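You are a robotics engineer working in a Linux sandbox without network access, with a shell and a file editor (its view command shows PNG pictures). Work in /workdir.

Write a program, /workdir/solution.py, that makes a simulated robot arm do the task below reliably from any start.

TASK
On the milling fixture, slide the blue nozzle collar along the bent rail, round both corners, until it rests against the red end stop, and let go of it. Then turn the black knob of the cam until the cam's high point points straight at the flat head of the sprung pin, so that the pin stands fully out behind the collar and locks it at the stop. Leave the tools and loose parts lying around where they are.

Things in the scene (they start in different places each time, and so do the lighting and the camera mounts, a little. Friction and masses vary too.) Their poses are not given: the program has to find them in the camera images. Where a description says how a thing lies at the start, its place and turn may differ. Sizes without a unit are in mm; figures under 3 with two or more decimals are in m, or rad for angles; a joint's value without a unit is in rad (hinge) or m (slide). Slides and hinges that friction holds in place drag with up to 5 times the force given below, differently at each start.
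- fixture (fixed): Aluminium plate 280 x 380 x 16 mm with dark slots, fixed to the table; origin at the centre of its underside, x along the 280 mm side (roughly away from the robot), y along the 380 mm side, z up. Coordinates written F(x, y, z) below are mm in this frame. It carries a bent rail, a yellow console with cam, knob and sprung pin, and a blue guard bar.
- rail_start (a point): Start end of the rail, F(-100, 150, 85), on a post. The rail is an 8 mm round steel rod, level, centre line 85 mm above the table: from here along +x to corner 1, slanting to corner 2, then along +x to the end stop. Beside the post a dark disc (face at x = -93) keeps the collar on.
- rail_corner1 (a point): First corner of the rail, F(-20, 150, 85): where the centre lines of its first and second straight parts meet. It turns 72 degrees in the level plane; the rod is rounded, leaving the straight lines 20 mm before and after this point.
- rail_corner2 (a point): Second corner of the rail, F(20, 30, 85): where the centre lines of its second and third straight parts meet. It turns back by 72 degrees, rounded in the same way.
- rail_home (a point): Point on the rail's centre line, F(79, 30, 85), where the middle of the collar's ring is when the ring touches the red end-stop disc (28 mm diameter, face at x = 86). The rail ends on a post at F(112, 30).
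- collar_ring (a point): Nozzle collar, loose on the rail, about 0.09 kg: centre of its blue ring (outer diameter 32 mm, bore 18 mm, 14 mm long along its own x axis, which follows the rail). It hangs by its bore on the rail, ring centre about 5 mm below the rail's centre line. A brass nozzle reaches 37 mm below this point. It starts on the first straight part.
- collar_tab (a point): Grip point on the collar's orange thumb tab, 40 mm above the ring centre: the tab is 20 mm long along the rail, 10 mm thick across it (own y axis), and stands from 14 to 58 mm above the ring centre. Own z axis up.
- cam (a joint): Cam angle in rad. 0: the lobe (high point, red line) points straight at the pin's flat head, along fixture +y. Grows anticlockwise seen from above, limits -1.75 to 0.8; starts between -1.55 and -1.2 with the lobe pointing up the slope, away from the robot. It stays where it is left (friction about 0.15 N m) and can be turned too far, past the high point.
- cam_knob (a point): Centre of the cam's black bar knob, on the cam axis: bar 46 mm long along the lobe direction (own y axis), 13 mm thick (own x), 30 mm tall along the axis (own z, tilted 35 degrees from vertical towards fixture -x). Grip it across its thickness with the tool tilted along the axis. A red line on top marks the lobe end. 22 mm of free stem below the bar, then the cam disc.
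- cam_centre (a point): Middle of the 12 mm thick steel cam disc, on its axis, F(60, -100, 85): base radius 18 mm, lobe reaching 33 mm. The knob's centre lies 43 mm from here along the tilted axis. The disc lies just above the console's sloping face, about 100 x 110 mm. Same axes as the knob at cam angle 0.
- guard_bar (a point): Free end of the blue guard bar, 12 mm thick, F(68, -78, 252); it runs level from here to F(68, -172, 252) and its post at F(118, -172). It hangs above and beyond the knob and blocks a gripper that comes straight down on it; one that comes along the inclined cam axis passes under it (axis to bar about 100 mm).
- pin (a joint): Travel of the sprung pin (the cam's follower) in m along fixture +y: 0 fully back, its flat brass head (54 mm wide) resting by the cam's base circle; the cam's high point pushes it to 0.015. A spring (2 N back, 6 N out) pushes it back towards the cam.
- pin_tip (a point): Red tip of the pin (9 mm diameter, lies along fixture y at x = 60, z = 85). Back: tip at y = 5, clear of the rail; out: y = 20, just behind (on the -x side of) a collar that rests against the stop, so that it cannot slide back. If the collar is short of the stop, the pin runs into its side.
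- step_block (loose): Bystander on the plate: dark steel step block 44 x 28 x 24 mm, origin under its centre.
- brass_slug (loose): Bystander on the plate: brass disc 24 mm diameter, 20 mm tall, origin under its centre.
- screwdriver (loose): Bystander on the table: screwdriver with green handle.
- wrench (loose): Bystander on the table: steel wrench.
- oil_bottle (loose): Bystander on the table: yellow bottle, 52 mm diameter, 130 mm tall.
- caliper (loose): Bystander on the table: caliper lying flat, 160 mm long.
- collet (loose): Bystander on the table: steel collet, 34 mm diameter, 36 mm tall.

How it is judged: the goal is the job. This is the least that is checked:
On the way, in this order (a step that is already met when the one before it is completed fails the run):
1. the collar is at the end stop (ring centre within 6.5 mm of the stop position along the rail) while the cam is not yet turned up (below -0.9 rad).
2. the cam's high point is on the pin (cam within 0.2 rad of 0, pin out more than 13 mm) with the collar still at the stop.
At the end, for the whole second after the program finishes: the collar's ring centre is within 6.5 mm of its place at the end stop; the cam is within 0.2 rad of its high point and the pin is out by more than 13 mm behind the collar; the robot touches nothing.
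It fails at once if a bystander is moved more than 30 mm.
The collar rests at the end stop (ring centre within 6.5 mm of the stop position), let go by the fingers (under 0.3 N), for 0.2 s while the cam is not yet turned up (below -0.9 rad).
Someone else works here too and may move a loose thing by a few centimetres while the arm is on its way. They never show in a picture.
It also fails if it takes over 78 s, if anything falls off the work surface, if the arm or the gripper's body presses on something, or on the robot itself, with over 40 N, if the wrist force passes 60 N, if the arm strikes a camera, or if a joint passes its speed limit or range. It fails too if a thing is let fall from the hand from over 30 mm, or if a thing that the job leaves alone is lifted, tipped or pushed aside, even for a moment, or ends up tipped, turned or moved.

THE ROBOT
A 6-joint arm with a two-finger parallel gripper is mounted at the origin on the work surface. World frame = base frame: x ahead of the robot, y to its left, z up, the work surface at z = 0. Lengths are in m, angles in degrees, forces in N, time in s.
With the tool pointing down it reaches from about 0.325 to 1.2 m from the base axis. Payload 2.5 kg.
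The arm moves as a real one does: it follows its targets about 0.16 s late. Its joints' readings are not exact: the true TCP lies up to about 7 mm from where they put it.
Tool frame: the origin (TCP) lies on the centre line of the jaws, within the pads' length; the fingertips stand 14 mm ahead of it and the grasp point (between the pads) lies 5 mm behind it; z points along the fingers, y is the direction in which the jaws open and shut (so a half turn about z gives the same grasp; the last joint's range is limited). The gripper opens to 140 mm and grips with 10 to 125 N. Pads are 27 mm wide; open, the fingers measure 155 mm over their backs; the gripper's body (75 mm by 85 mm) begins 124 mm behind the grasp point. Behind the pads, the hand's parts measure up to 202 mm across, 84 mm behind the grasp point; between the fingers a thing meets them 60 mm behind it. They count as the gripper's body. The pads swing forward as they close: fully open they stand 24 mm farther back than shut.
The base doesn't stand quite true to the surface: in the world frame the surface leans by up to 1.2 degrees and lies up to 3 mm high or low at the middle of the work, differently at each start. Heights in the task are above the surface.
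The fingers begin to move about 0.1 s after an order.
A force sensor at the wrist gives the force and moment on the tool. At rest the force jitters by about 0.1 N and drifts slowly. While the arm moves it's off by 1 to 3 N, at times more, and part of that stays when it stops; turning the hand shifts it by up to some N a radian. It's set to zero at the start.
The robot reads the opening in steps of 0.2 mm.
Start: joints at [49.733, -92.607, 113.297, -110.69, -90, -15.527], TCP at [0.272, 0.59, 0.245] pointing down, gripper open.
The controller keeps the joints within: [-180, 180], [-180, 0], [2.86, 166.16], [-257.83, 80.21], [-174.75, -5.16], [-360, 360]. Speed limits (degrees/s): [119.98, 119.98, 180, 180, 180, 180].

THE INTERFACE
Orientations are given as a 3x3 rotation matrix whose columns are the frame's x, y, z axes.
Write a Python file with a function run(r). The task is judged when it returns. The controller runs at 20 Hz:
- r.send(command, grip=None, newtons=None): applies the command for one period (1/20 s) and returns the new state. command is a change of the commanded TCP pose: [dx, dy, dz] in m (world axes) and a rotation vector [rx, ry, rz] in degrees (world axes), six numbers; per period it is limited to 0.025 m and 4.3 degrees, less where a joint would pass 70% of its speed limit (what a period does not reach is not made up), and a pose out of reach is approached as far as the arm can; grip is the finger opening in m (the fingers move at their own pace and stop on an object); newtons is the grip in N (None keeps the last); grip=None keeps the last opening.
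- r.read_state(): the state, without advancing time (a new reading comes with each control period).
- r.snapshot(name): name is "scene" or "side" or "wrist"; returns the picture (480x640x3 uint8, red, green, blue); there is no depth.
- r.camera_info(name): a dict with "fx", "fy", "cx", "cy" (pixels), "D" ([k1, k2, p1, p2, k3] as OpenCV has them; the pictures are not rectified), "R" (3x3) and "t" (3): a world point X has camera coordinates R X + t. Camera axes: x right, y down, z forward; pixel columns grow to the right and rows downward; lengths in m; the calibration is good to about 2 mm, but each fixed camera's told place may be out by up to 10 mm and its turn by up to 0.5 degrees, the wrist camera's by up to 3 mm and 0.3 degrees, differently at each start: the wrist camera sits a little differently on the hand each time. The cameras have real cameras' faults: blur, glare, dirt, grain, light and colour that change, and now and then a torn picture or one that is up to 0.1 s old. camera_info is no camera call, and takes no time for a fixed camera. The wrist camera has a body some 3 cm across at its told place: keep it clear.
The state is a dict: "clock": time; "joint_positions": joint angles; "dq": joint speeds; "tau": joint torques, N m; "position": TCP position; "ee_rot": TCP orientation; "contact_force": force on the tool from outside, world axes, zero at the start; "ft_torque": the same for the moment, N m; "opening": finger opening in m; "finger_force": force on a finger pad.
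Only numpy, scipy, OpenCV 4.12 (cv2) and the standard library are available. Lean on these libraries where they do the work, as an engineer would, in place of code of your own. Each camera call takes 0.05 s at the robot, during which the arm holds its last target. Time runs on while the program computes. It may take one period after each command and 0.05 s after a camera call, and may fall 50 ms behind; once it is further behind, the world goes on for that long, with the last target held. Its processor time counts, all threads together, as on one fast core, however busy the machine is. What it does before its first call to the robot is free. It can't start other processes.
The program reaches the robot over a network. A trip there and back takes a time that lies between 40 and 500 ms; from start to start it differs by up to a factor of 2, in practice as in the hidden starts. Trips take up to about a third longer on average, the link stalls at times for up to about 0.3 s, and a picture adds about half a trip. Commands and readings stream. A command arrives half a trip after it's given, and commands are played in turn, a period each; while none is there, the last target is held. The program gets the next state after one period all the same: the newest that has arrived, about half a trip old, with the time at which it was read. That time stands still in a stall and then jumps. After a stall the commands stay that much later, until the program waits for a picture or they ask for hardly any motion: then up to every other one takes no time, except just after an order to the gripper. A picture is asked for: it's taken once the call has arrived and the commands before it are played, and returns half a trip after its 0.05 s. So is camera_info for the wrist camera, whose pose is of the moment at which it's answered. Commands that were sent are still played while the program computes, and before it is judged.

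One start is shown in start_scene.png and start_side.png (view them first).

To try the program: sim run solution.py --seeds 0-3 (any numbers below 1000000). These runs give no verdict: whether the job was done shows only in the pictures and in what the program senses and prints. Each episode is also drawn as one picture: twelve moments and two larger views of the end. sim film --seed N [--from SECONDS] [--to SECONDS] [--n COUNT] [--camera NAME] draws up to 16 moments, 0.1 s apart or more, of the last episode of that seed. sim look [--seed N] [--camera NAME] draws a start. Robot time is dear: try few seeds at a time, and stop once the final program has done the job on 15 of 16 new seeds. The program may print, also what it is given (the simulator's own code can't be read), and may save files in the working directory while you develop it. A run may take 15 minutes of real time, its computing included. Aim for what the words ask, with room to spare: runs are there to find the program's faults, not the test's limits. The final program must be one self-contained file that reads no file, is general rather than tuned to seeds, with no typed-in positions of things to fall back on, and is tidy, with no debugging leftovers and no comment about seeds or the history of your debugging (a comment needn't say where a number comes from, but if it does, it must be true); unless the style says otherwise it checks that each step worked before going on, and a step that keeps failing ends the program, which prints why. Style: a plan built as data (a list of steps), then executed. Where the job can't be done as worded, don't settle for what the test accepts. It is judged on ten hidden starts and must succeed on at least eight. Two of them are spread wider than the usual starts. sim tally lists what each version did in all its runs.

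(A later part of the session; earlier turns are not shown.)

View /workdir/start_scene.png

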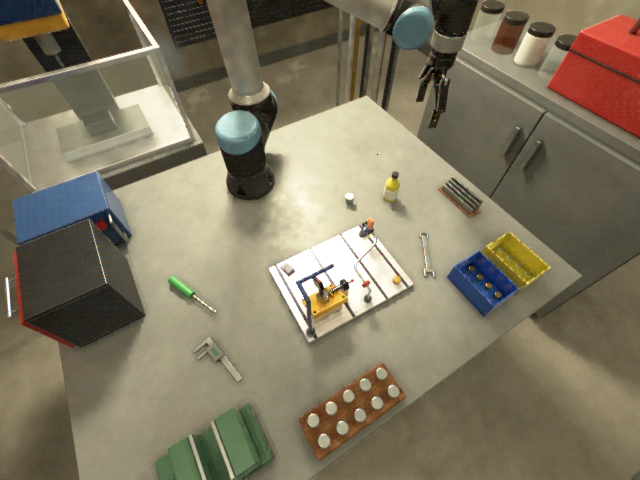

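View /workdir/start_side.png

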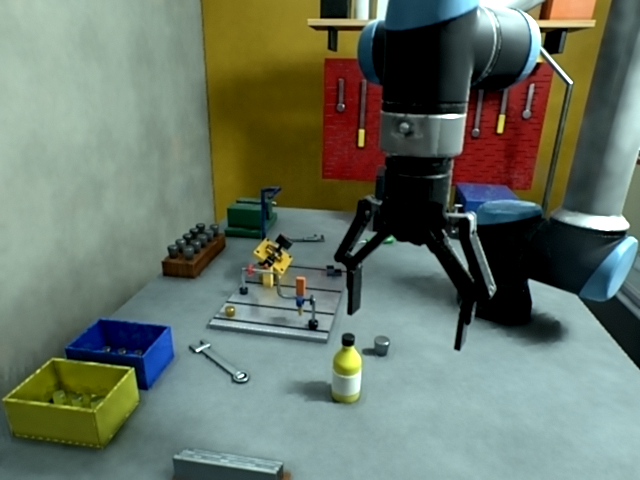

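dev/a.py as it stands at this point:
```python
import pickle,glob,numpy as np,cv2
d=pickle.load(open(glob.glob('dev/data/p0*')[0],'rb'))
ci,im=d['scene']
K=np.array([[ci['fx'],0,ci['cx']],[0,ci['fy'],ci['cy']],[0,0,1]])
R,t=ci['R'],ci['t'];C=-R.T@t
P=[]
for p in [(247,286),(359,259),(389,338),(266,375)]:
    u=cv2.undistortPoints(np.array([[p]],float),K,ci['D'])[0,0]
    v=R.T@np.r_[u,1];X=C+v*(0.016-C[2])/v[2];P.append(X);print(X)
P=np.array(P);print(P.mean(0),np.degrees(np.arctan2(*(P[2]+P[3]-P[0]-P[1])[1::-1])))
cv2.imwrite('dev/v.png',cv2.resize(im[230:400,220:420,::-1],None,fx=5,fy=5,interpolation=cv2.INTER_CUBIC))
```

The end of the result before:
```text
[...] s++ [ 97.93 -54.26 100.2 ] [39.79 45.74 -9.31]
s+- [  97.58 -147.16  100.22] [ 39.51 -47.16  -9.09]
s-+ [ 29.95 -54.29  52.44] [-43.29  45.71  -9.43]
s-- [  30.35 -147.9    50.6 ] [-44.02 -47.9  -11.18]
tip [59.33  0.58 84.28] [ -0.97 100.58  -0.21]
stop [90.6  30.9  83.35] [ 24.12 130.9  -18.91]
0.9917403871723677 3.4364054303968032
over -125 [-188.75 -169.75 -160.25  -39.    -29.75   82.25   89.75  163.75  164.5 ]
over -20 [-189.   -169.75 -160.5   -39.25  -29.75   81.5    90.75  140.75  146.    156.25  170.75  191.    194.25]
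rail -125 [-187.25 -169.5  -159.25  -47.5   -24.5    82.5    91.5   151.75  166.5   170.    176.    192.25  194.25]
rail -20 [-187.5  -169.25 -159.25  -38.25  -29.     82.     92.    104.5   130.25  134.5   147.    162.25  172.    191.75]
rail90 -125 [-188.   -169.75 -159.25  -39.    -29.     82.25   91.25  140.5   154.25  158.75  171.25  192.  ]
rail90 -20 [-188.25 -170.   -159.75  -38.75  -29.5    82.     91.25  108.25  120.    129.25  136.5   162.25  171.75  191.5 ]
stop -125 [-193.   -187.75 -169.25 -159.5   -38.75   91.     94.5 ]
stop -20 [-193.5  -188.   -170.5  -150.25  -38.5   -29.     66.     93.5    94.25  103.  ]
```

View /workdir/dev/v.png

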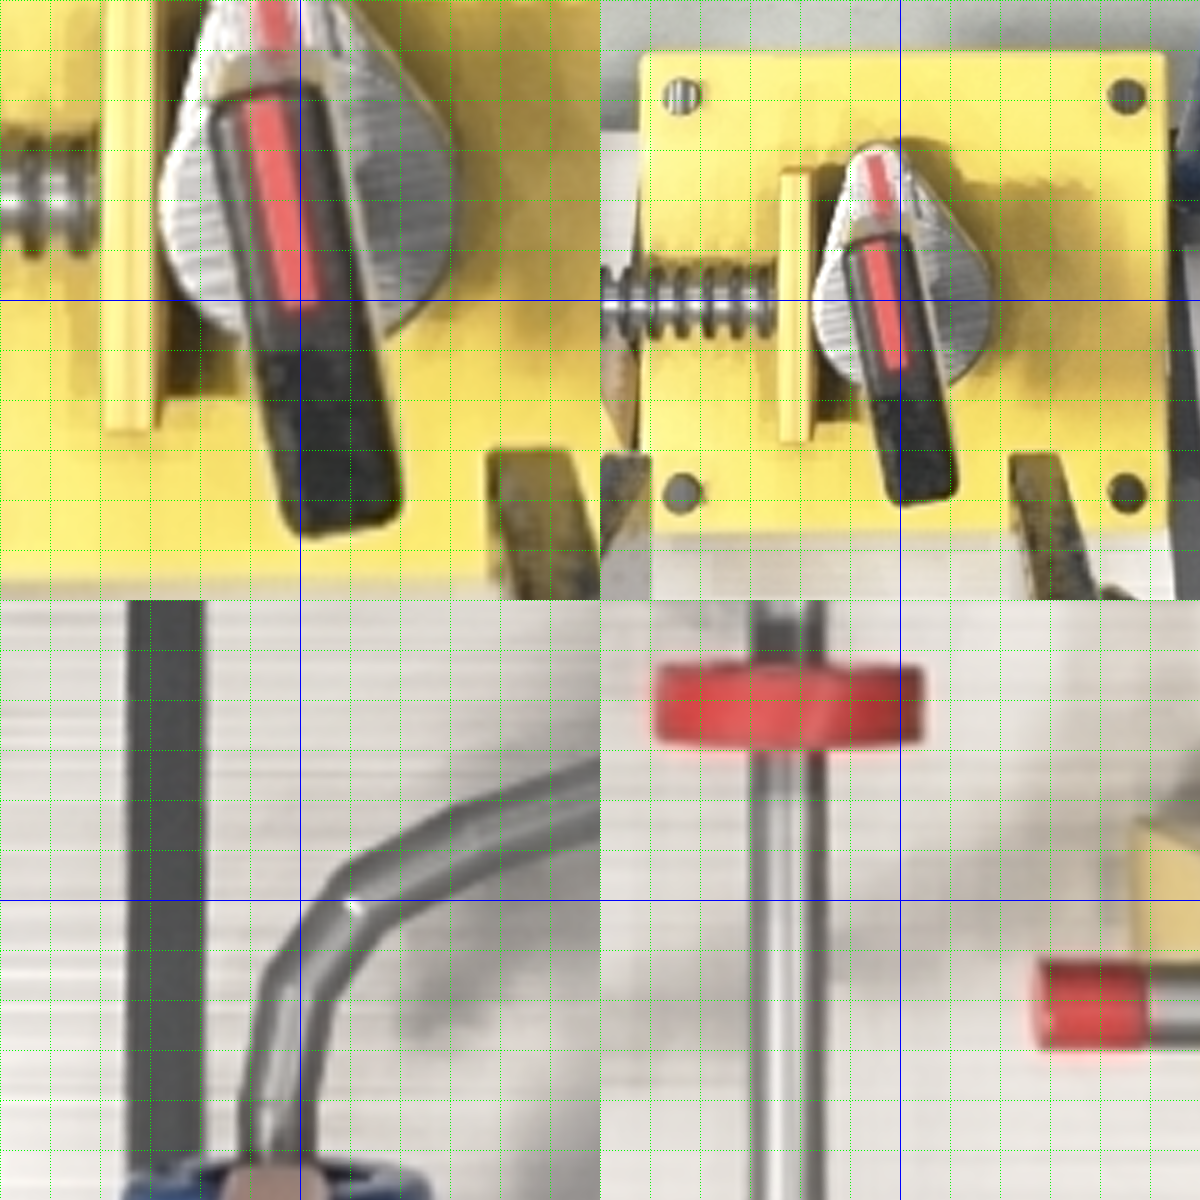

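```bash
cd /workdir; cat > solution.py <<'E'
"""Slide the nozzle collar along the bent rail to its stop, then lock it with the cam.

Lengths are in mm, angles in rad, forces in N; metres and degrees appear only at
the robot's interface. A pose is a 4x4 matrix. The job is the list PLAN at the end.
"""
from dataclasses import dataclass
from functools import cached_property
from typing import Callable

import cv2
import numpy as np
from scipy.ndimage import gaussian_filter1d
from scipy.optimize import least_squares
from scipy.spatial.transform import Rotation

cv2.setNumThreads(1)


class StepFailed(Exception):
    """A step did not have the effect it should have."""


def require(condition, complaint):
    if not condition:
        raise StepFailed(complaint)


# --------------------------------------------------------------------------- poses

def pose(position=(0, 0, 0), rotvec=(0, 0, 0)):
    T = np.eye(4)
    T[:3, :3] = Rotation.from_rotvec(rotvec).as_matrix()
    T[:3, 3] = position
    return T


def apply(T, points):
    return np.asarray(points, float) @ T[:3, :3].T + T[:3, 3]


def shifted(T, shift):
    """T moved by a vector given in the outer frame."""
    return pose(shift) @ T


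def difference(start, goal):
    """The shift and the rotation vector, in the outer frame, from start to goal."""
    turn = Rotation.from_matrix(goal[:3, :3] @ start[:3, :3].T).as_rotvec()
    return goal[:3, 3] - start[:3, 3], turn


# --------------------------------------------------------------------------- the fixture, in its own frame

PLATE_TOP, PLATE_HALF_X = 16.0, 140.0
SLOT_YS, SLOT_WIDTH = (-165.0, -35.0, 85.0, 165.0), 10.0
SLOTS = [((-PLATE_HALF_X, y, PLATE_TOP), (PLATE_HALF_X, y, PLATE_TOP)) for y in SLOT_YS]
GUARD_HEIGHT, GUARD_WIDTH = 252.0, 12.0
GUARD = [((68, -78, GUARD_HEIGHT), (68, -172, GUARD_HEIGHT)),
         ((68, -172, GUARD_HEIGHT), (118, -172, GUARD_HEIGHT))]

CAM = pose((60, -100, 85), (0, -np.radians(35), 0))   # z along the cam's axis, y towards the pin
CONSOLE_HEIGHT, CONSOLE_OUTLINE = 76.0, [(22, -155), (104, -155), (104, -45), (22, -45)]
SCREWS = apply(CAM, [(x, y, -9.0) for x in (-44.0, 40.0) for y in (-47.0, 47.0)])
SCREW_AREA = 50.0
STOP_CENTRE, STOP_AREA = (90.0, 30.0, 85.0), 260.0
PIN_MARK, PIN_MARK_AREA = np.array([60.0, 0.0, 85.0]), 90.0   # middle of the red tip, pin back

HAND_DOWN = pose(rotvec=(np.pi, 0, 0))   # fingers along -z, camera on the +x side


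# --------------------------------------------------------------------------- pictures

class View:
    """A picture with its camera model, and maps of how much each pixel has of a colour."""

    def __init__(self, picture, info):
        self.picture = picture
        self.K = np.array([[info["fx"], 0, info["cx"]], [0, info["fy"], info["cy"]], [0, 0, 1]])
        self.D = np.asarray(info["D"], float)
        self.told = np.eye(4)
        self.told[:3, :3], self.told[:3, 3] = info["R"], 1000 * np.asarray(info["t"])

    def project(self, frame, points, mount):
        """Pixels of points given in `frame`; `mount` corrects the camera's told pose."""
        X = apply(mount @ self.told @ frame, points)
        xy = np.clip(X[..., :2] / np.maximum(X[..., 2:], 1.0), -1.3, 1.3)
        x, y = xy[..., 0], xy[..., 1]
        k1, k2, p1, p2, k3 = self.D
        rr = x * x + y * y
        radial = 1 + rr * (k1 + rr * (k2 + rr * k3))
        u = x * radial + 2 * p1 * x * y + p2 * (rr + 2 * x * x)
        v = y * radial + 2 * p2 * x * y + p1 * (rr + 2 * y * y)
        return np.stack([u, v], -1) * np.diag(self.K)[:2] + self.K[:2, 2]

    def rectify(self, layer, frame, xs, ys, mount):
        """A layer as it lies on the xy plane of `frame`: columns at xs, rows at ys."""
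        X, Y = np.meshgrid(xs, ys)
        return sample(layer, self.project(frame, np.dstack([X, Y, np.zeros_like(X)]), mount))

    @cached_property
    def hsv(self):
        """White-balanced on the grey table and plate, which fill most of any picture."""
        rgb = cv2.GaussianBlur(self.picture.astype(np.float32), (0, 0), 0.7)
        some = rgb[::8, ::8].reshape(-1, 3) + 1
        some = some[(some.max(1) < 250) & (some.min(1) > np.percentile(some.min(1), 30))]
        if len(some):
            rgb /= np.median(some / some.mean(1, keepdims=True), 0).astype(np.float32)
        return cv2.split(cv2.cvtColor(rgb, cv2.COLOR_RGB2HSV))

    def colour(self, hue, spread):
        """Saturation where the hue lies within `spread` degrees, fading out beyond."""
        h, s, v = self.hsv
        off = np.abs(h - hue)
        off = np.minimum(off, 360 - off)
        return np.clip(3 - 2 * off / spread, 0, 1) * s * v / (v + 20)

    @cached_property
    def red(self):
        return self.colour(-2 % 360, 10)

    @cached_property
    def orange(self):
        return self.colour(21, 8)

    @cached_property
    def yellow(self):
        return self.colour(50, 12)

    @cached_property
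    def blue(self):
        return self.colour(220, 20)

    @cached_property
    def dark(self):
        """How much darker a pixel is than what surrounds it."""
        v = self.hsv[2]
        return 1 - v / (cv2.morphologyEx(v, cv2.MORPH_CLOSE, np.ones((23, 23), np.uint8)) + 5)

    @cached_property
    def holes(self):
        """Small gaps in yellow."""
        return cv2.morphologyEx(self.yellow, cv2.MORPH_BLACKHAT, np.ones((21, 21), np.uint8))


def sample(layer, pixels):
    return cv2.remap(layer, pixels.astype(np.float32), None, cv2.INTER_LINEAR)


def blobs(layer, floor):
    """(pixels, strength) of each patch that reaches half the layer's peak and at least `floor`."""
    mask = (layer > max(floor, 0.5 * float(layer.max()))).astype(np.uint8)
    count, labels = cv2.connectedComponents(mask)
    return [np.argwhere(labels == i)[:, ::-1].astype(float) for i in range(1, count)]


# --------------------------------------------------------------------------- finding the fixture

def search_fixture(view, level, reach, yaws, cell):
    """Best match of slots, console and guard bar within `reach` of the frame `level`.

    Returns the fixture's pose and the match of the weakest of the three parts.
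    """
    half = int(np.ceil(250 / cell))
    steps = half + int(reach / cell)
    grid = np.arange(-steps, steps + 1) * cell
    parts = [(view.dark, PLATE_TOP, SLOTS, SLOT_WIDTH),
             (view.yellow, CONSOLE_HEIGHT, [CONSOLE_OUTLINE], None),
             (view.blue, GUARD_HEIGHT, GUARD, GUARD_WIDTH)]
    maps = [view.rectify(layer, level @ pose((0, 0, z)), grid, grid, np.eye(4)) for layer, z, *_ in parts]
    best = (-np.inf, None, 0.0)
    for yaw in yaws:
        turn = pose(rotvec=(0, 0, yaw))
        scores = []
        for flat, (_, _, shapes, width) in zip(maps, parts):
            stamp = np.zeros((2 * half + 1, 2 * half + 1), np.uint8)
            for shape in shapes:
                corners = np.array(shape, float)[:, :2] @ turn[:2, :2].T / cell + half
                corners = [np.round(16 * corners).astype(np.int32)]
                if width is None:
                    cv2.fillPoly(stamp, corners, 255, cv2.LINE_AA, 4)
                else:
                    cv2.polylines(stamp, corners, False, 255, max(1, int(width / cell)), cv2.LINE_AA, 4)
            stamp = stamp.astype(np.float32)
            blurred = cv2.GaussianBlur(stamp, (0, 0), 3 if width else 6)
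            stamp = (stamp - blurred) / ((stamp - blurred).clip(0).sum())
            scores.append(cv2.matchTemplate(flat, stamp, cv2.TM_CCORR))
        total = sum(np.sqrt(score.clip(0)) for score in scores)
        _, peak, _, (col, row) = cv2.minMaxLoc(total)
        if peak > best[0]:
            place = pose((grid[col + half], grid[row + half], 0)) @ turn
            best = (peak, level @ place, [float(score[row, col]) for score in scores])
    return best[1:]


def measure_strip(view, layer, ends, width, fixture, mount, radius):
    """Points of a straight strip, and where its middle is seen: rows of (point, pixel, normal)."""
    a, b = np.array(ends, float)
    length = np.linalg.norm(b - a)
    along = (b - a) / length
    points = a + np.arange(14.0, length - 12, 12.0)[:, None] * along
    pixels = view.project(fixture, points, mount)
    tangents = view.project(fixture, points + along, mount) - pixels
    normals = tangents[:, ::-1] * (1, -1) / np.linalg.norm(tangents, axis=1, keepdims=True)
    edge = view.project(fixture, points + np.cross(along, (0, 0, width / 2)), mount) - pixels
    halves = np.abs((edge * normals).sum(1))
    step = 0.25
    offsets = np.arange(-radius - 20, radius + 20, step)
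    shifts = np.arange(-radius, radius + step, step)
    profiles = sum(sample(layer, (pixels + mm * tangents)[:, None] + offsets[:, None] * normals[:, None])
                   for mm in np.linspace(-4, 4, 5)) / 5
    slopes = gaussian_filter1d(profiles, 1.2 / step, order=1) / step
    rows = []
    for point, pixel, normal, half, slope in zip(points, pixels, normals, halves, slopes):
        rising = np.interp(shifts - half, offsets, slope).clip(0)
        falling = np.interp(shifts + half, offsets, -slope).clip(0)
        match = np.sqrt(rising * falling)
        k = int(match.argmax())
        if match[k] > 0.04 and 0 < k < len(shifts) - 1:
            rows.append(np.r_[point, pixel + shifts[k] * normal, normal])
    return rows


def find_spot(view, layer, point, area, fixture, mount, radius):
    """Pixel at the middle of the patch of about `area` mm2 that lies near a point, or None."""
    pixel = view.project(fixture, point, mount)
    scale = view.K[0, 0] / apply(view.told @ fixture, point)[2]
    expected = area * scale ** 2
    half = int(radius + 1.3 * np.sqrt(expected))
    corner = np.round(pixel).astype(int) - half
    if not (0 < pixel[0] < layer.shape[1] and 0 < pixel[1] < layer.shape[0]):
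        return None
    window = np.dstack(np.meshgrid(*[np.arange(2 * half + 1)] * 2)) + corner
    found = [b.mean(0) + corner for b in blobs(sample(layer, window), 0.12) if 0.5 < len(b) / expected < 2.2]
    found = [f for f in found if np.linalg.norm(f - pixel) < radius]
    return min(found, key=lambda f: np.linalg.norm(f - pixel), default=None)


def measure_landmarks(view, fixture, mount, radius):
    """Rows of (point, pixel, direction measured): those of the strips and those of the spots."""
    strips, spots = [], []
    for layer, lines, width in ((view.dark, SLOTS, SLOT_WIDTH), (view.blue, GUARD, GUARD_WIDTH)):
        for ends in lines:
            strips += measure_strip(view, layer, ends, width, fixture, mount, radius)
    marks = [(view.holes, screw, SCREW_AREA) for screw in SCREWS]
    marks += [(view.red, STOP_CENTRE, STOP_AREA), (view.red, PIN_MARK, PIN_MARK_AREA)]
    for layer, point, area in marks:
        pixel = find_spot(view, layer, point, area, fixture, mount, radius)
        if pixel is not None:
            spots += [np.r_[point, pixel, axis] for axis in np.eye(2)]
    return np.reshape(strips, (-1, 7)), np.reshape(spots, (-1, 7))
E
cat > dev/probe2.py <<'E'
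import numpy as np, pickle, time
exec(open('/workdir/solution.py').read())
def run(r):
    np.set_printoptions(precision=3,suppress=True)
    s=r.read_state(); T=np.eye(4);T[:3,:3]=s['ee_rot'];T[:3,3]=np.array(s['position'])*1000;P=[T]
    views=[]
    def move(G,grip=None,v=400,w=1.2):
        d,rv=difference(P[0],G)
        n=int(max(np.linalg.norm(d)/v,np.linalg.norm(rv)/w,0.3)*1.5*20)
        u=np.linspace(0,1,n+1);u=u*u*(3-2*u)
        for du in np.diff(u): s=r.send(np.r_[d*du/1000,np.degrees(rv)*du],grip=grip)
        P[0]=G
        for k in range(9): s=r.send(np.zeros(6))
        print('%.2f'%s['clock'],s['contact_force'],s['joint_positions'])
    def look(tag,c='wrist'):
        im=r.snapshot(c);ci=r.camera_info(c);views.append((tag,ci,im,r.read_state()));return View(im,ci)
    v=look('scene','scene')
    t=time.process_time()
    Fx,sc=search_fixture(v,pose((650,0,0)),350,np.radians(np.arange(-48,49,3)),5.0)
    print(Fx[:3,3],np.degrees(np.arctan2(Fx[1,0],Fx[0,0])),sc,time.process_time()-t)
    if min(sc)<0.1: 
        pickle.dump((views,Fx),open('dev/data/p2_%d.pkl'%int(time.time()*1000),'wb'));return
    move(shifted(P[0],(0,0,60)))
    move(Fx@pose((0,0,305),(0,0,np.pi/2))@HAND_DOWN);look('A')
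    move(Fx@pose((0,0,305))@HAND_DOWN);look('B')
    move(Fx@pose((-65,150,185))@HAND_DOWN,grip=.04);look('C')
    move(Fx@pose((-60,20,250))@HAND_DOWN)
    move(Fx@CAM@pose((0,0,43+70))@HAND_DOWN);look('D')
    pickle.dump((views,Fx),open('dev/data/p2_%d.pkl'%int(time.time()*1000),'wb'))
E
cat > dev/d.py <<'E'
import pickle,glob,sys,time;sys.path.insert(0,'.')
from solution import *
ci,im=pickle.load(open(glob.glob('dev/data/p0*')[0],'rb'))['scene']
t=time.process_time()
Fx,sc=search_fixture(View(im,ci),pose((650,0,0)),350,np.radians(np.arange(-48,49,3)),5.0)
print(Fx,sc,time.process_time()-t)
E
python3 dev/d.py
```

```text
[[ 9.78147601e-01  2.07911691e-01  0.00000000e+00  6.05000000e+02]
 [-2.07911691e-01  9.78147601e-01  0.00000000e+00 -7.00000000e+01]
 [ 0.00000000e+00  0.00000000e+00  1.00000000e+00  0.00000000e+00]
 [ 0.00000000e+00  0.00000000e+00  0.00000000e+00  1.00000000e+00]] [0.2408389300107956, 0.3454495966434479, 0.2226426601409912] 1.3481611889999998
```

```bash
cd /workdir; sim run dev/probe2.py --seeds 1-5; cat > dev/sheet.py <<'E'
import pickle,glob,cv2,numpy as np
rows=[]
for f in sorted(glob.glob('dev/data/p2_*')):
    v,F=pickle.load(open(f,'rb'))
    rows.append(np.hstack([cv2.resize(im[...,::-1],(448,336),interpolation=cv2.INTER_AREA) for t,ci,im,s in v[1:]]))
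cv2.imwrite('dev/v.png',np.vstack(rows))
E
python3 dev/sheet.py
```

View /workdir/dev/v.png

```text
seed 1: ran (11.94 s, 0.09 s of it while the program computed)
  peaks (forces smoothed over 0.04 s; joint_speed as a share of its limit): {'wrist_N': 2.81, 'joint_speed': 0.46}
  printed:
    [610.   5.   0.] 12.0 [0.12379688024520874, 0.17214305698871613, 0.18860435485839844] 0.3742089169999998
    1.11 [-0.169  0.478  0.118] [  49.733  -94.408  108.67  -104.269  -90.     -15.527]
    4.06 [ 1.597  2.922 -0.089] [ -16.099  -98.436  112.211 -103.774  -90.    -118.093]
    6.67 [-3.768 -0.297  0.107] [ -16.104  -98.433  112.208 -103.775  -90.     -28.122]
    8.07 [-3.541 -0.528  0.176] [  -4.033 -102.216  128.025 -115.805  -90.     -16.038]
    9.22 [-3.478 -0.708  0.307] [ -17.252 -103.466  121.931 -108.469  -90.001  -29.243]
    10.42 [-5.074 -0.763 -1.863] [ -39.981 -102.336  142.179 -153.132  -63.168  -46.34 ]
seed 2: ran (12.18 s, 0.1 s of it while the program computed)
  peaks (forces smoothed over 0.04 s; joint_speed as a share of its limit): {'wrist_N': 2.82, 'joint_speed': 0.56}
  printed:
    [615. -60.   0.] -12.0 [0.2454853504896164, 0.3489037752151489, 0.2112441509962082] 0.3562328240000001
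    1.11 [-0.036 -0.375  0.24 ] [  49.733  -94.409  108.67  -104.269  -90.     -15.527]
    4.31 [ 0.346 -0.013  0.31 ] [ -21.924  -97.63   111.529 -103.898  -89.999  -99.921]
    6.91 [-1.721 -0.854 -0.09 ] [ -21.927  -97.628  111.526 -103.899  -89.999   -9.946]
    8.31 [-1.961 -0.854 -0.161] [  -7.368  -95.975  122.966 -116.987  -90.       4.627]
    9.46 [-1.749 -0.979  0.368] [ -20.896 -101.943  120.785 -108.851  -90.001   -8.887]
    10.66 [-2.002 -0.837 -0.432] [ -41.275 -105.24   146.086 -162.214  -73.73   -24.667]
seed 3: ran (11.88 s, 0.12 s of it while the program computed)
  peaks (forces smoothed over 0.04 s; joint_speed as a share of its limit): {'wrist_N': 2.81, 'joint_speed': 0.47}
  printed:
    [525.   0.   0.] 3.0000000000000004 [0.2178526520729065, 0.25915777683258057, 0.2605782747268677] 0.35198810999999974
    1.12 [ 0.21  -0.254 -0.969] [  49.733  -94.408  108.671 -104.272  -90.     -15.527]
    3.98 [-0.82   0.417 -0.49 ] [ -19.351 -107.481  119.026 -101.544  -90.    -112.344]
    6.59 [ 0.459 -1.234 -0.015] [ -19.355 -107.478  119.024 -101.545  -90.001  -22.374]
    7.99 [ 0.302 -1.465 -0.509] [  -3.55  -109.126  132.73  -113.601  -90.      -6.556]
    9.14 [ 0.338 -1.466 -0.54 ] [ -19.899 -113.136  128.2   -105.072  -90.001  -22.888]
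    10.34 [-0.193 -1.835  0.023] [ -48.913 -118.779  150.982 -145.521  -63.199  -46.269]
seed 4: ran (12.1 s, 0.06 s of it while the program computed)
  peaks (forces smoothed over 0.04 s; joint_speed as a share of its limit): {'wrist_N': 2.8, 'joint_speed': 0.54}
  printed:
    [590. -30.   0.] -9.0 [0.19996938109397888, 0.2431621551513672, 0.11316496878862381] 0.22023802400000037
    1.07 [0.808 0.56  0.196] [  49.733  -94.408  108.67  -104.269  -90.     -15.527]
    3.97 [ 0.9   -0.415 -0.173] [ -20.011 -100.439  113.853 -103.41   -90.    -100.991]
    6.85 [0.721 3.949 0.227] [ -20.04  -100.419  113.834 -103.416  -90.     -11.058]
    8.24 [ 0.879  4.301 -0.162] [  -4.831  -98.843  125.39  -116.542  -90.       4.163]
    9.38 [0.32  3.916 0.099] [ -19.089 -104.95   123.001 -108.06   -90.001  -10.08 ]
    10.58 [-0.119  4.134 -1.744] [ -41.344 -109.336  148.288 -159.514  -72.151  -27.419]
seed 5: ran (11.67 s, 0.07 s of it while the program computed)
  peaks (forces smoothed over 0.04 s; joint_speed as a share of its limit): {'wrist_N': 2.8, 'joint_speed': 0.48}
  printed:
    [540.  -5.   0.] -6.000000000000001 [0.1993463933467865, 0.3325886130332947, 0.2599325478076935] 0.27051881300000014
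    1.07 [-0.163 -0.354 -0.079] [  49.733  -94.408  108.668 -104.265  -90.     -15.528]
    3.92 [-0.655 -1.029 -0.039] [ -19.323 -105.827  117.892 -102.065  -90.    -103.318]
    6.52 [ 3.023 -0.84  -0.11 ] [ -19.327 -105.825  117.889 -102.065  -90.     -13.342]
    7.88 [ 2.869 -1.346 -0.159] [  -2.72  -104.486  129.675 -115.184  -90.       3.275]
    8.98 [ 2.868 -1.326  0.012] [ -18.588 -110.869  126.876 -106.012  -90.     -12.578]
    10.18 [ 0.242 -0.62  -0.094] [ -45.271 -118.439  152.005 -151.991  -68.732  -33.814]
seed 1 drawn, picture: /workdir/pics/film_7_1.png
seed 2 drawn, picture: /workdir/pics/film_7_2.png
seed 3 drawn, picture: /workdir/pics/film_7_3.png
seed 4 drawn, picture: /workdir/pics/film_7_4.png
seed 5 drawn, picture: /workdir/pics/film_7_5.png
5 run
```

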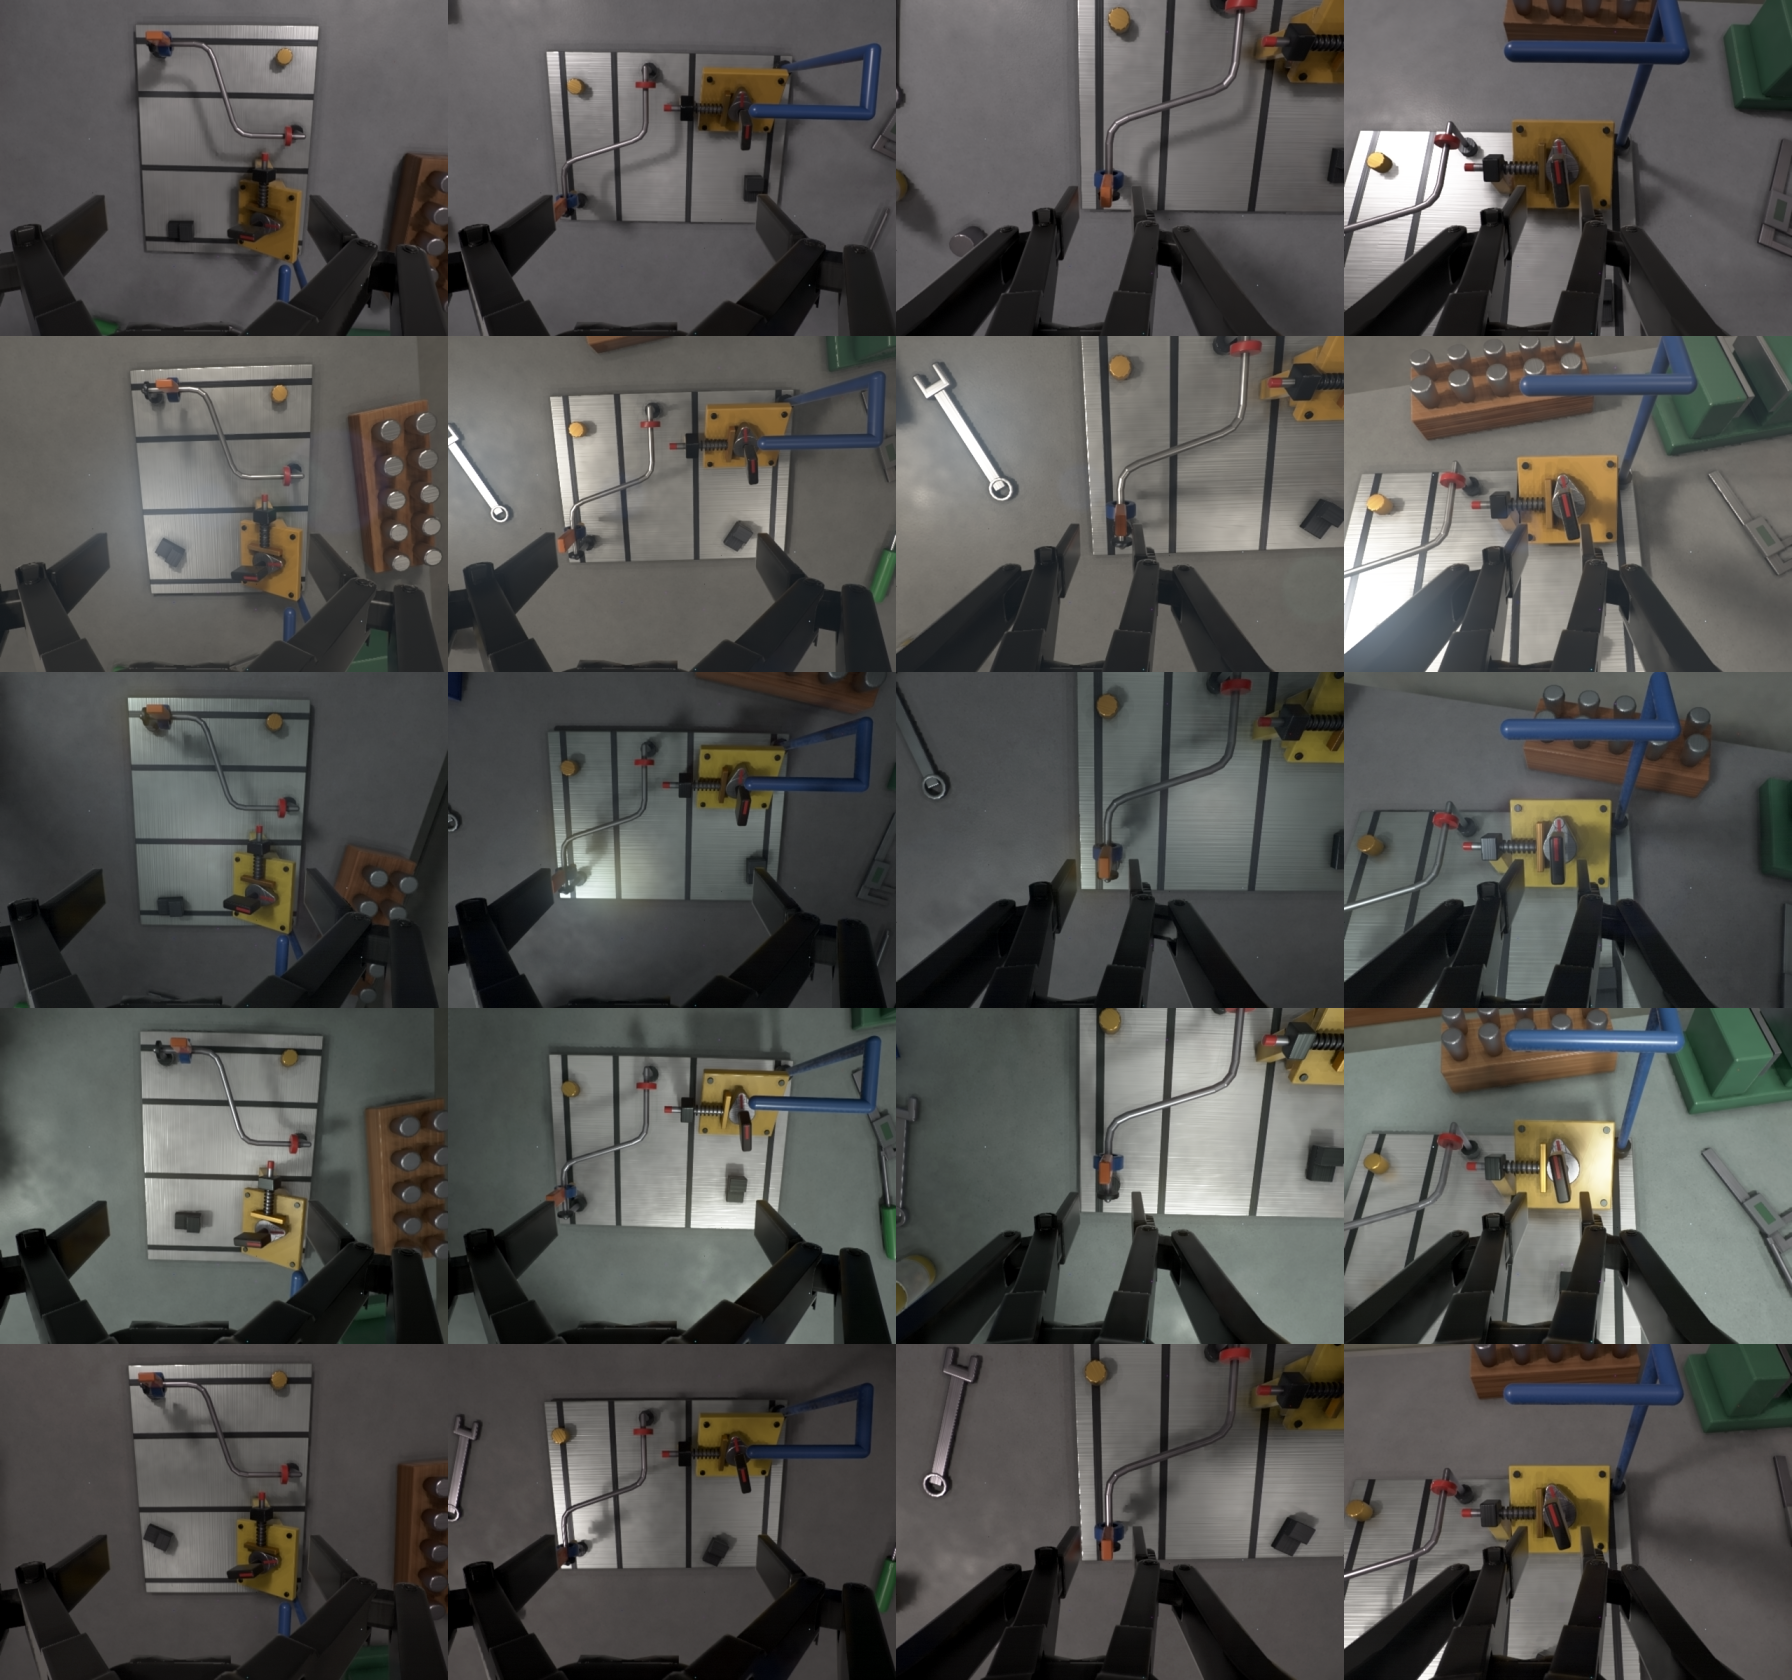

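```bash
cd /workdir; sed -i 's/return self.colour(50, 12)/return self.colour(46, 14)/' solution.py; cat > dev/e.py <<'E'
import pickle,glob,sys,time;sys.path.insert(0,'.')
from solution import *
import solution as S
np.set_printoptions(precision=2,suppress=True,linewidth=170)
def fit(views,F,M,radii,free_mount=True,focal=False):
    for rad in radii:
        ms=[measure_landmarks(v,F,M,rad) for v in views]
        rows=[np.vstack(m) for m in ms];w=[np.r_[np.ones(len(a)),2*np.ones(len(b))] for a,b in ms]
        def un(x): return F@pose(x[:3],x[3:6]/100),(pose(x[6:9],x[9:12]/100)@M if free_mount else M)
        def raw(x):
            f,m=un(x);m=np.diag([1+x[12]/100,1+x[12]/100,1,1])@m if focal else m
            return [((v.project(f,r[:,:3],m)-r[:,3:5])*r[:,5:]).sum(1) for v,r in zip(views,rows)]
        def res(x):
            f,m=un(x)
            return np.r_[np.concatenate([a*b for a,b in zip(raw(x),w)]),m[:3,3]/3,Rotation.from_matrix(m[:3,:3]).as_rotvec()/.005,x[12]]
        s=least_squares(res,np.zeros(13),loss='soft_l1',f_scale=.7)
        R=raw(s.x);F,M=un(s.x)
    return F,M,ms,R,s.x[12]
data=[]
for f in sorted(glob.glob('dev/data/p2_*')):
    v,F0=pickle.load(open(f,'rb'));V=[View(im,ci) for t,ci,im,s in v[1:]]
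    F1,sc=search_fixture(V[1],F0,45,np.radians(np.arange(-6,6.1,1)),3.)
    F,M,ms,R,fo=fit(V[:2],F1,np.eye(4),(10,5,3))
    e=lambda T:np.r_[T[:3,3],Rotation.from_matrix(T[:3,:3]).as_rotvec(degrees=True)]
    print('\nscene',e(F0),'coarse',e(F1),np.array(sc),'\nAB',e(F),'mount',e(M),[(len(a),len(b)//2) for a,b in ms],[np.median(abs(r)).round(2) for r in R])
    for n,vv in zip('ABCD',V):
        G,_,ms,R,_=fit([vv],F,M,(6,3),False)
        print(n,[(apply(np.linalg.inv(F)@G,p)-p) for p in np.array([(-60,150,85),(79,30,85),(35,-100,120)])],e(np.linalg.inv(F)@G)[3:],len(ms[0][0]),len(ms[0][1])//2,np.median(abs(R[0])).round(2))
    F4,M4,ms,R,fo=fit(V,F,M,(4,3),focal=True);print('all',e(F4),e(M4),fo,[np.median(abs(r)).round(2) for r in R])
    F4,M4,ms,R,fo=fit(V,F,M,(4,3));print('all',e(F4),e(M4),fo,[np.median(abs(r)).round(2) for r in R])
    data.append((V,F4,M4,ms))
    h,s,vv=V[3].hsv
    for nm,k,P in(('yel',3,apply(CAM,(20,-35,-10))),('red',3,(60,0,89)),('blue',3,(68,-120,252))):
        u=V[k].project(F4,P,M4).round().astype(int);print(nm,np.array([a[u[1],u[0]] for a in V[k].hsv]),end=' ')
# joint refinement of the model's points
keys={}
for V,F,M,ms in data:
    for v,(a,b) in zip(V,ms):
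        for r in b: keys.setdefault(tuple(r[:3].round(1)),[]).append((v,F,M,r))
print()
for k,L in keys.items():
    s=least_squares(lambda d:[((v.project(F,r[:3]+d,M)-r[3:5])*r[5:]).sum() for v,F,M,r in L],np.zeros(3),loss='soft_l1',f_scale=.5)
    print(np.array(k),len(L)//2,s.x,CAM[:3,:3].T@s.x,s.fun.std().round(2))
for y in SLOT_YS:
    L=[(v,F,M,a[(a[:,1]==y)]) for V,F,M,ms in data for v,(a,b) in zip(V,ms)]
    s=least_squares(lambda d:np.concatenate([((v.project(F,r[:,:3]+[0,d[0],d[1]],M)-r[:,3:5])*r[:,5:]).sum(1) for v,F,M,r in L]),np.zeros(2),loss='soft_l1',f_scale=.5)
    print(y,s.x)
pickle.dump([(F,M) for V,F,M,ms in data],open('dev/data/fits.pkl','wb'))
E
python3 dev/e.py
```

```text

scene [525.   0.   0.   0.   0.   3.] coarse [530.99   0.31   0.     0.     0.     1.  ] [0.28 0.27 0.29] 
AB [533.99  -0.32   5.05   0.03  -1.65   2.06] mount [-1.    0.29  0.07 -0.16  0.04  0.02] [(74, 2), (76, 2)] [np.float64(0.02), np.float64(0.04)]
A [array([ 0.27,  0.02, -0.39]), array([0.35, 0.11, 0.2 ]), array([0.32, 0.11, 0.18])] [-0.06 -0.19  0.04] 74 2 0.02
B [array([-0.09, -0.01, -0.04]), array([-0.05,  0.03, -0.04]), array([-0.01,  0.03,  0.01])] [-0.02  0.01  0.02] 76 2 0.12
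C [array([0.6 , 1.38, 0.86]), array([0.46, 1.22, 0.45]), array([0.31, 1.17, 0.08])] [ 0.17  0.02 -0.07] 58 2 0.06
D [array([-2.8 , -1.57, -0.42]), array([-3.15, -1.97,  0.97]), array([-3.63, -1.54,  1.92])] [-0.48 -0.16 -0.17] 46 2 0.3
all [533.21  -0.25   5.08   0.25  -1.65   1.  ] [-1.47 -1.46  0.82 -0.35  0.19 -1.05] 0.2708470574575324 [np.float64(0.1), np.float64(0.23), np.float64(0.33), np.float64(0.57)]
all [532.85  -0.11   5.45   0.32  -1.5    1.01] [-1.8  -0.87  0.08 -0.29  0.24 -1.02] 0.0 [np.float64(0.06), np.float64(0.2), np.float64(0.31), np.float64(0.67)]
yel [ 38.24   0.66 118.01] red [  1.61   0.51 125.83] blue [221.75   0.44  89.71] 
scene [615. -60.   0.   0.   0. -12.] coarse [616.06 -69.43   0.     0.     0.   -11.  ] [0.26 0.25 0.26] 
AB [618.82 -69.31   3.58   0.54  -0.75 -10.49] mount [-0.26  1.95  0.34 -0.13  0.17  0.03] [(73, 3), (76, 2)] [np.float64(0.18), np.float64(0.11)]
A [array([-0.02, -0.18,  0.8 ]), array([-0.03, -0.19,  0.6 ]), array([-0.07, -0.28,  0.23])] [ 0.15 -0.05 -0.  ] 74 3 0.18
B [array([-0.13,  0.31, -1.04]), array([-0.1 ,  0.35, -0.7 ]), array([-0.06,  0.44, -0.3 ])] [-0.17  0.01  0.01] 77 2 0.05
C [array([ 0.08,  1.31, -0.03]), array([ 0.2 ,  1.45, -0.08]), array([ 0.29,  1.33, -0.44])] [ 0.13 -0.09  0.06] 59 2 0.12
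D [array([-1.64, -1.06, -0.89]), array([-1.36, -0.73,  0.03]), array([-1.11, -0.62,  0.76])] [-0.35 -0.08  0.13] 43 3 0.26
all [618.92 -68.95   4.58   0.7   -1.05 -11.29] [-1.67 -0.86  2.73 -0.44  0.42 -0.83] 0.33005029404879804 [np.float64(0.15), np.float64(0.36), np.float64(0.24), np.float64(0.58)]
all [618.91 -68.93   4.31   0.69  -1.07 -11.29] [-1.82 -0.81  1.08 -0.44  0.44 -0.84] 0.0 [np.float64(0.15), np.float64(0.29), np.float64(0.23), np.float64(0.58)]
yel [ 36.24   0.55 183.48] red [358.33   0.51 149.33] blue [220.51   0.41 125.34] 
scene [610.   5.   0.   0.   0.  12.] coarse [612.31   8.56   0.     0.     0.    11.  ] [0.23 0.35 0.29] 
AB [610.27   3.91   3.06  -0.37   0.25  11.45] mount [-2.79  1.21  0.25 -0.17  0.03  0.03] [(69, 2), (73, 2)] [np.float64(0.03), np.float64(0.04)]
A [array([ 0.22, -0.26,  0.41]), array([ 0.28, -0.19,  0.39]), array([ 0.26, -0.31, -0.08])] [ 0.16 -0.13  0.03] 71 2 0.03
B [array([-0.06,  0.03,  0.01]), array([-0.07,  0.02, -0.04]), array([-0.05,  0.03,  0.  ])] [-0.01  0.03 -0.  ] 73 2 0.01
C [array([0.18, 0.89, 2.3 ]), array([0.07, 0.76, 1.34]), array([-0.07,  0.5 ,  0.15])] [ 0.51 -0.04 -0.05] 56 3 0.05
D [array([-1.79, -0.96, -2.63]), array([-2.69, -1.95,  0.79]), array([-4.26, -1.36,  0.96])] [-0.43 -1.04 -0.41] 39 3 0.39
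all [610.08   4.1    2.43  -0.12   0.22  10.44] [-4.01  0.43 -0.83 -0.27  0.26 -0.98] -0.023549151369960265 [np.float64(0.05), np.float64(0.19), np.float64(0.12), np.float64(0.43)]
all [609.82   3.95   2.82  -0.12   0.31  10.46] [-3.83  0.77 -0.21 -0.21  0.23 -0.96] 0.0 [np.float64(0.03), np.float64(0.21), np.float64(0.24), np.float64(0.45)]
yel [ 45.53   0.51 118.94] red [359.32   0.57 137.05] blue [218.4    0.48 125.74] 
scene [590. -30.   0.   0.   0.  -9.] coarse [607.78 -32.82   0.     0.     0.   -11.  ] [0.29 0.28 0.29] 
AB [603.53 -33.86   5.07  -0.28   0.09 -10.49] mount [-1.31 -0.3  -0.07 -0.11  0.09  0.03] [(74, 3), (73, 3)] [np.float64(0.03), np.float64(0.06)]
A [array([-0.02, -0.07,  0.58]), array([-0.01, -0.05,  0.61]), array([-0.04, -0.09,  0.43])] [ 0.06 -0.06  0.01] 73 3 0.16
B [array([-0.13,  0.11, -0.87]), array([-0.08,  0.18, -0.93]), array([ 0.  ,  0.17, -0.85])] [-0.02  0.04  0.03] 74 3 0.06
C [array([0.19, 1.36, 1.29]), array([ 0.14,  1.32, -0.21]), array([ 0.23,  1.05, -1.09])] [ 0.46  0.22 -0.02] 54 1 0.06
D [array([-0.65, -1.38, -1.55]), array([-0.73, -1.45,  0.89]), array([-1.04, -0.97,  2.28])] [-0.74 -0.37 -0.04] 45 3 0.25
all [603.89 -33.88   8.2   -0.22  -0.4  -11.82] [-2.85 -4.55  0.29 -0.52  0.39 -1.32] -0.5043016057483684 [np.float64(0.1), np.float64(0.13), np.float64(0.11), np.float64(0.37)]
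all [603.88 -34.     8.26  -0.17  -0.36 -11.82] [-3.01 -4.41  2.42 -0.49  0.4  -1.31] 0.0 [np.float64(0.06), np.float64(0.17), np.float64(0.13), np.float64(0.37)]
yel [ 32.48   0.22 251.69] red [  1.01   0.64 116.16] blue [220.84   0.37 172.28] 
scene [540.  -5.   0.   0.   0.  -6.] coarse [546.28  -2.64   0.     0.     0.    -7.  ] [0.31 0.32 0.31] 
AB [541.77  -2.27   2.37   0.65  -0.52  -5.47] mount [-0.32 -1.12 -0.23  0.01  0.11  0.03] [(73, 2), (76, 2)] [np.float64(0.02), np.float64(0.04)]
A [array([ 0.43, -0.01, -0.31]), array([0.51, 0.08, 0.25]), array([0.47, 0.06, 0.11])] [-0.02 -0.22  0.04] 73 2 0.04
B [array([-0.01,  0.04,  0.02]), array([-0.04, -0.  ,  0.03]), array([-0.06,  0.03,  0.13])] [-0.03  0.03 -0.02] 76 2 0.11
C [array([0.95, 1.31, 1.92]), array([0.72, 1.05, 0.48]), array([ 0.65,  0.93, -0.08])] [ 0.35  0.29 -0.11] 58 2 0.04
D [array([-0.52, -1.38,  0.5 ]), array([-0.87, -1.78,  2.1 ]), array([-1.44, -1.4 ,  2.79])] [-0.41 -0.31 -0.17] 44 2 0.2
all [541.87  -1.7    5.12   0.87  -0.69  -6.36] [-1.73 -3.81  2.57 -0.26  0.39 -0.85] 0.12174905873256826 [np.float64(0.14), np.float64(0.2), np.float64(0.22), np.float64(0.82)]
all [541.95  -1.62   4.98   0.87  -0.76  -6.41] [-1.57 -4.13  1.84 -0.31  0.38 -0.91] 0.0 [np.float64(0.08), np.float64(0.2), np.float64(0.19), np.float64(0.87)]
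yel [ 46.77   0.62 154.42] red [  1.     0.63 121.36] blue [221.13   0.53 111.84] 
[90. 30. 85.] 19 [ 0.59  0.3  -0.23] [ 0.35  0.3  -0.53] 1.07
[60.  0. 85.] 17 [-0.73  0.01  0.38] [-0.38  0.01  0.73] 0.75
[ 29.1 -53.   52.4] 2 [-0.08 -1.97  0.3 ] [ 0.1  -1.97  0.3 ] 0.07
[  97.9 -147.   100.6] 2 [-3.99  0.99  6.79] [0.62 0.99 7.85] 0.13
[ 97.9 -53.  100.6] 3 [-0.18 -1.23  0.04] [-0.12 -1.23  0.13] 0.09
-165.0 [-0.96 -2.21]
-35.0 [-0.24 -0.81]
85.0 [ 0.02 -0.25]
165.0 [0.07 0.25]
```

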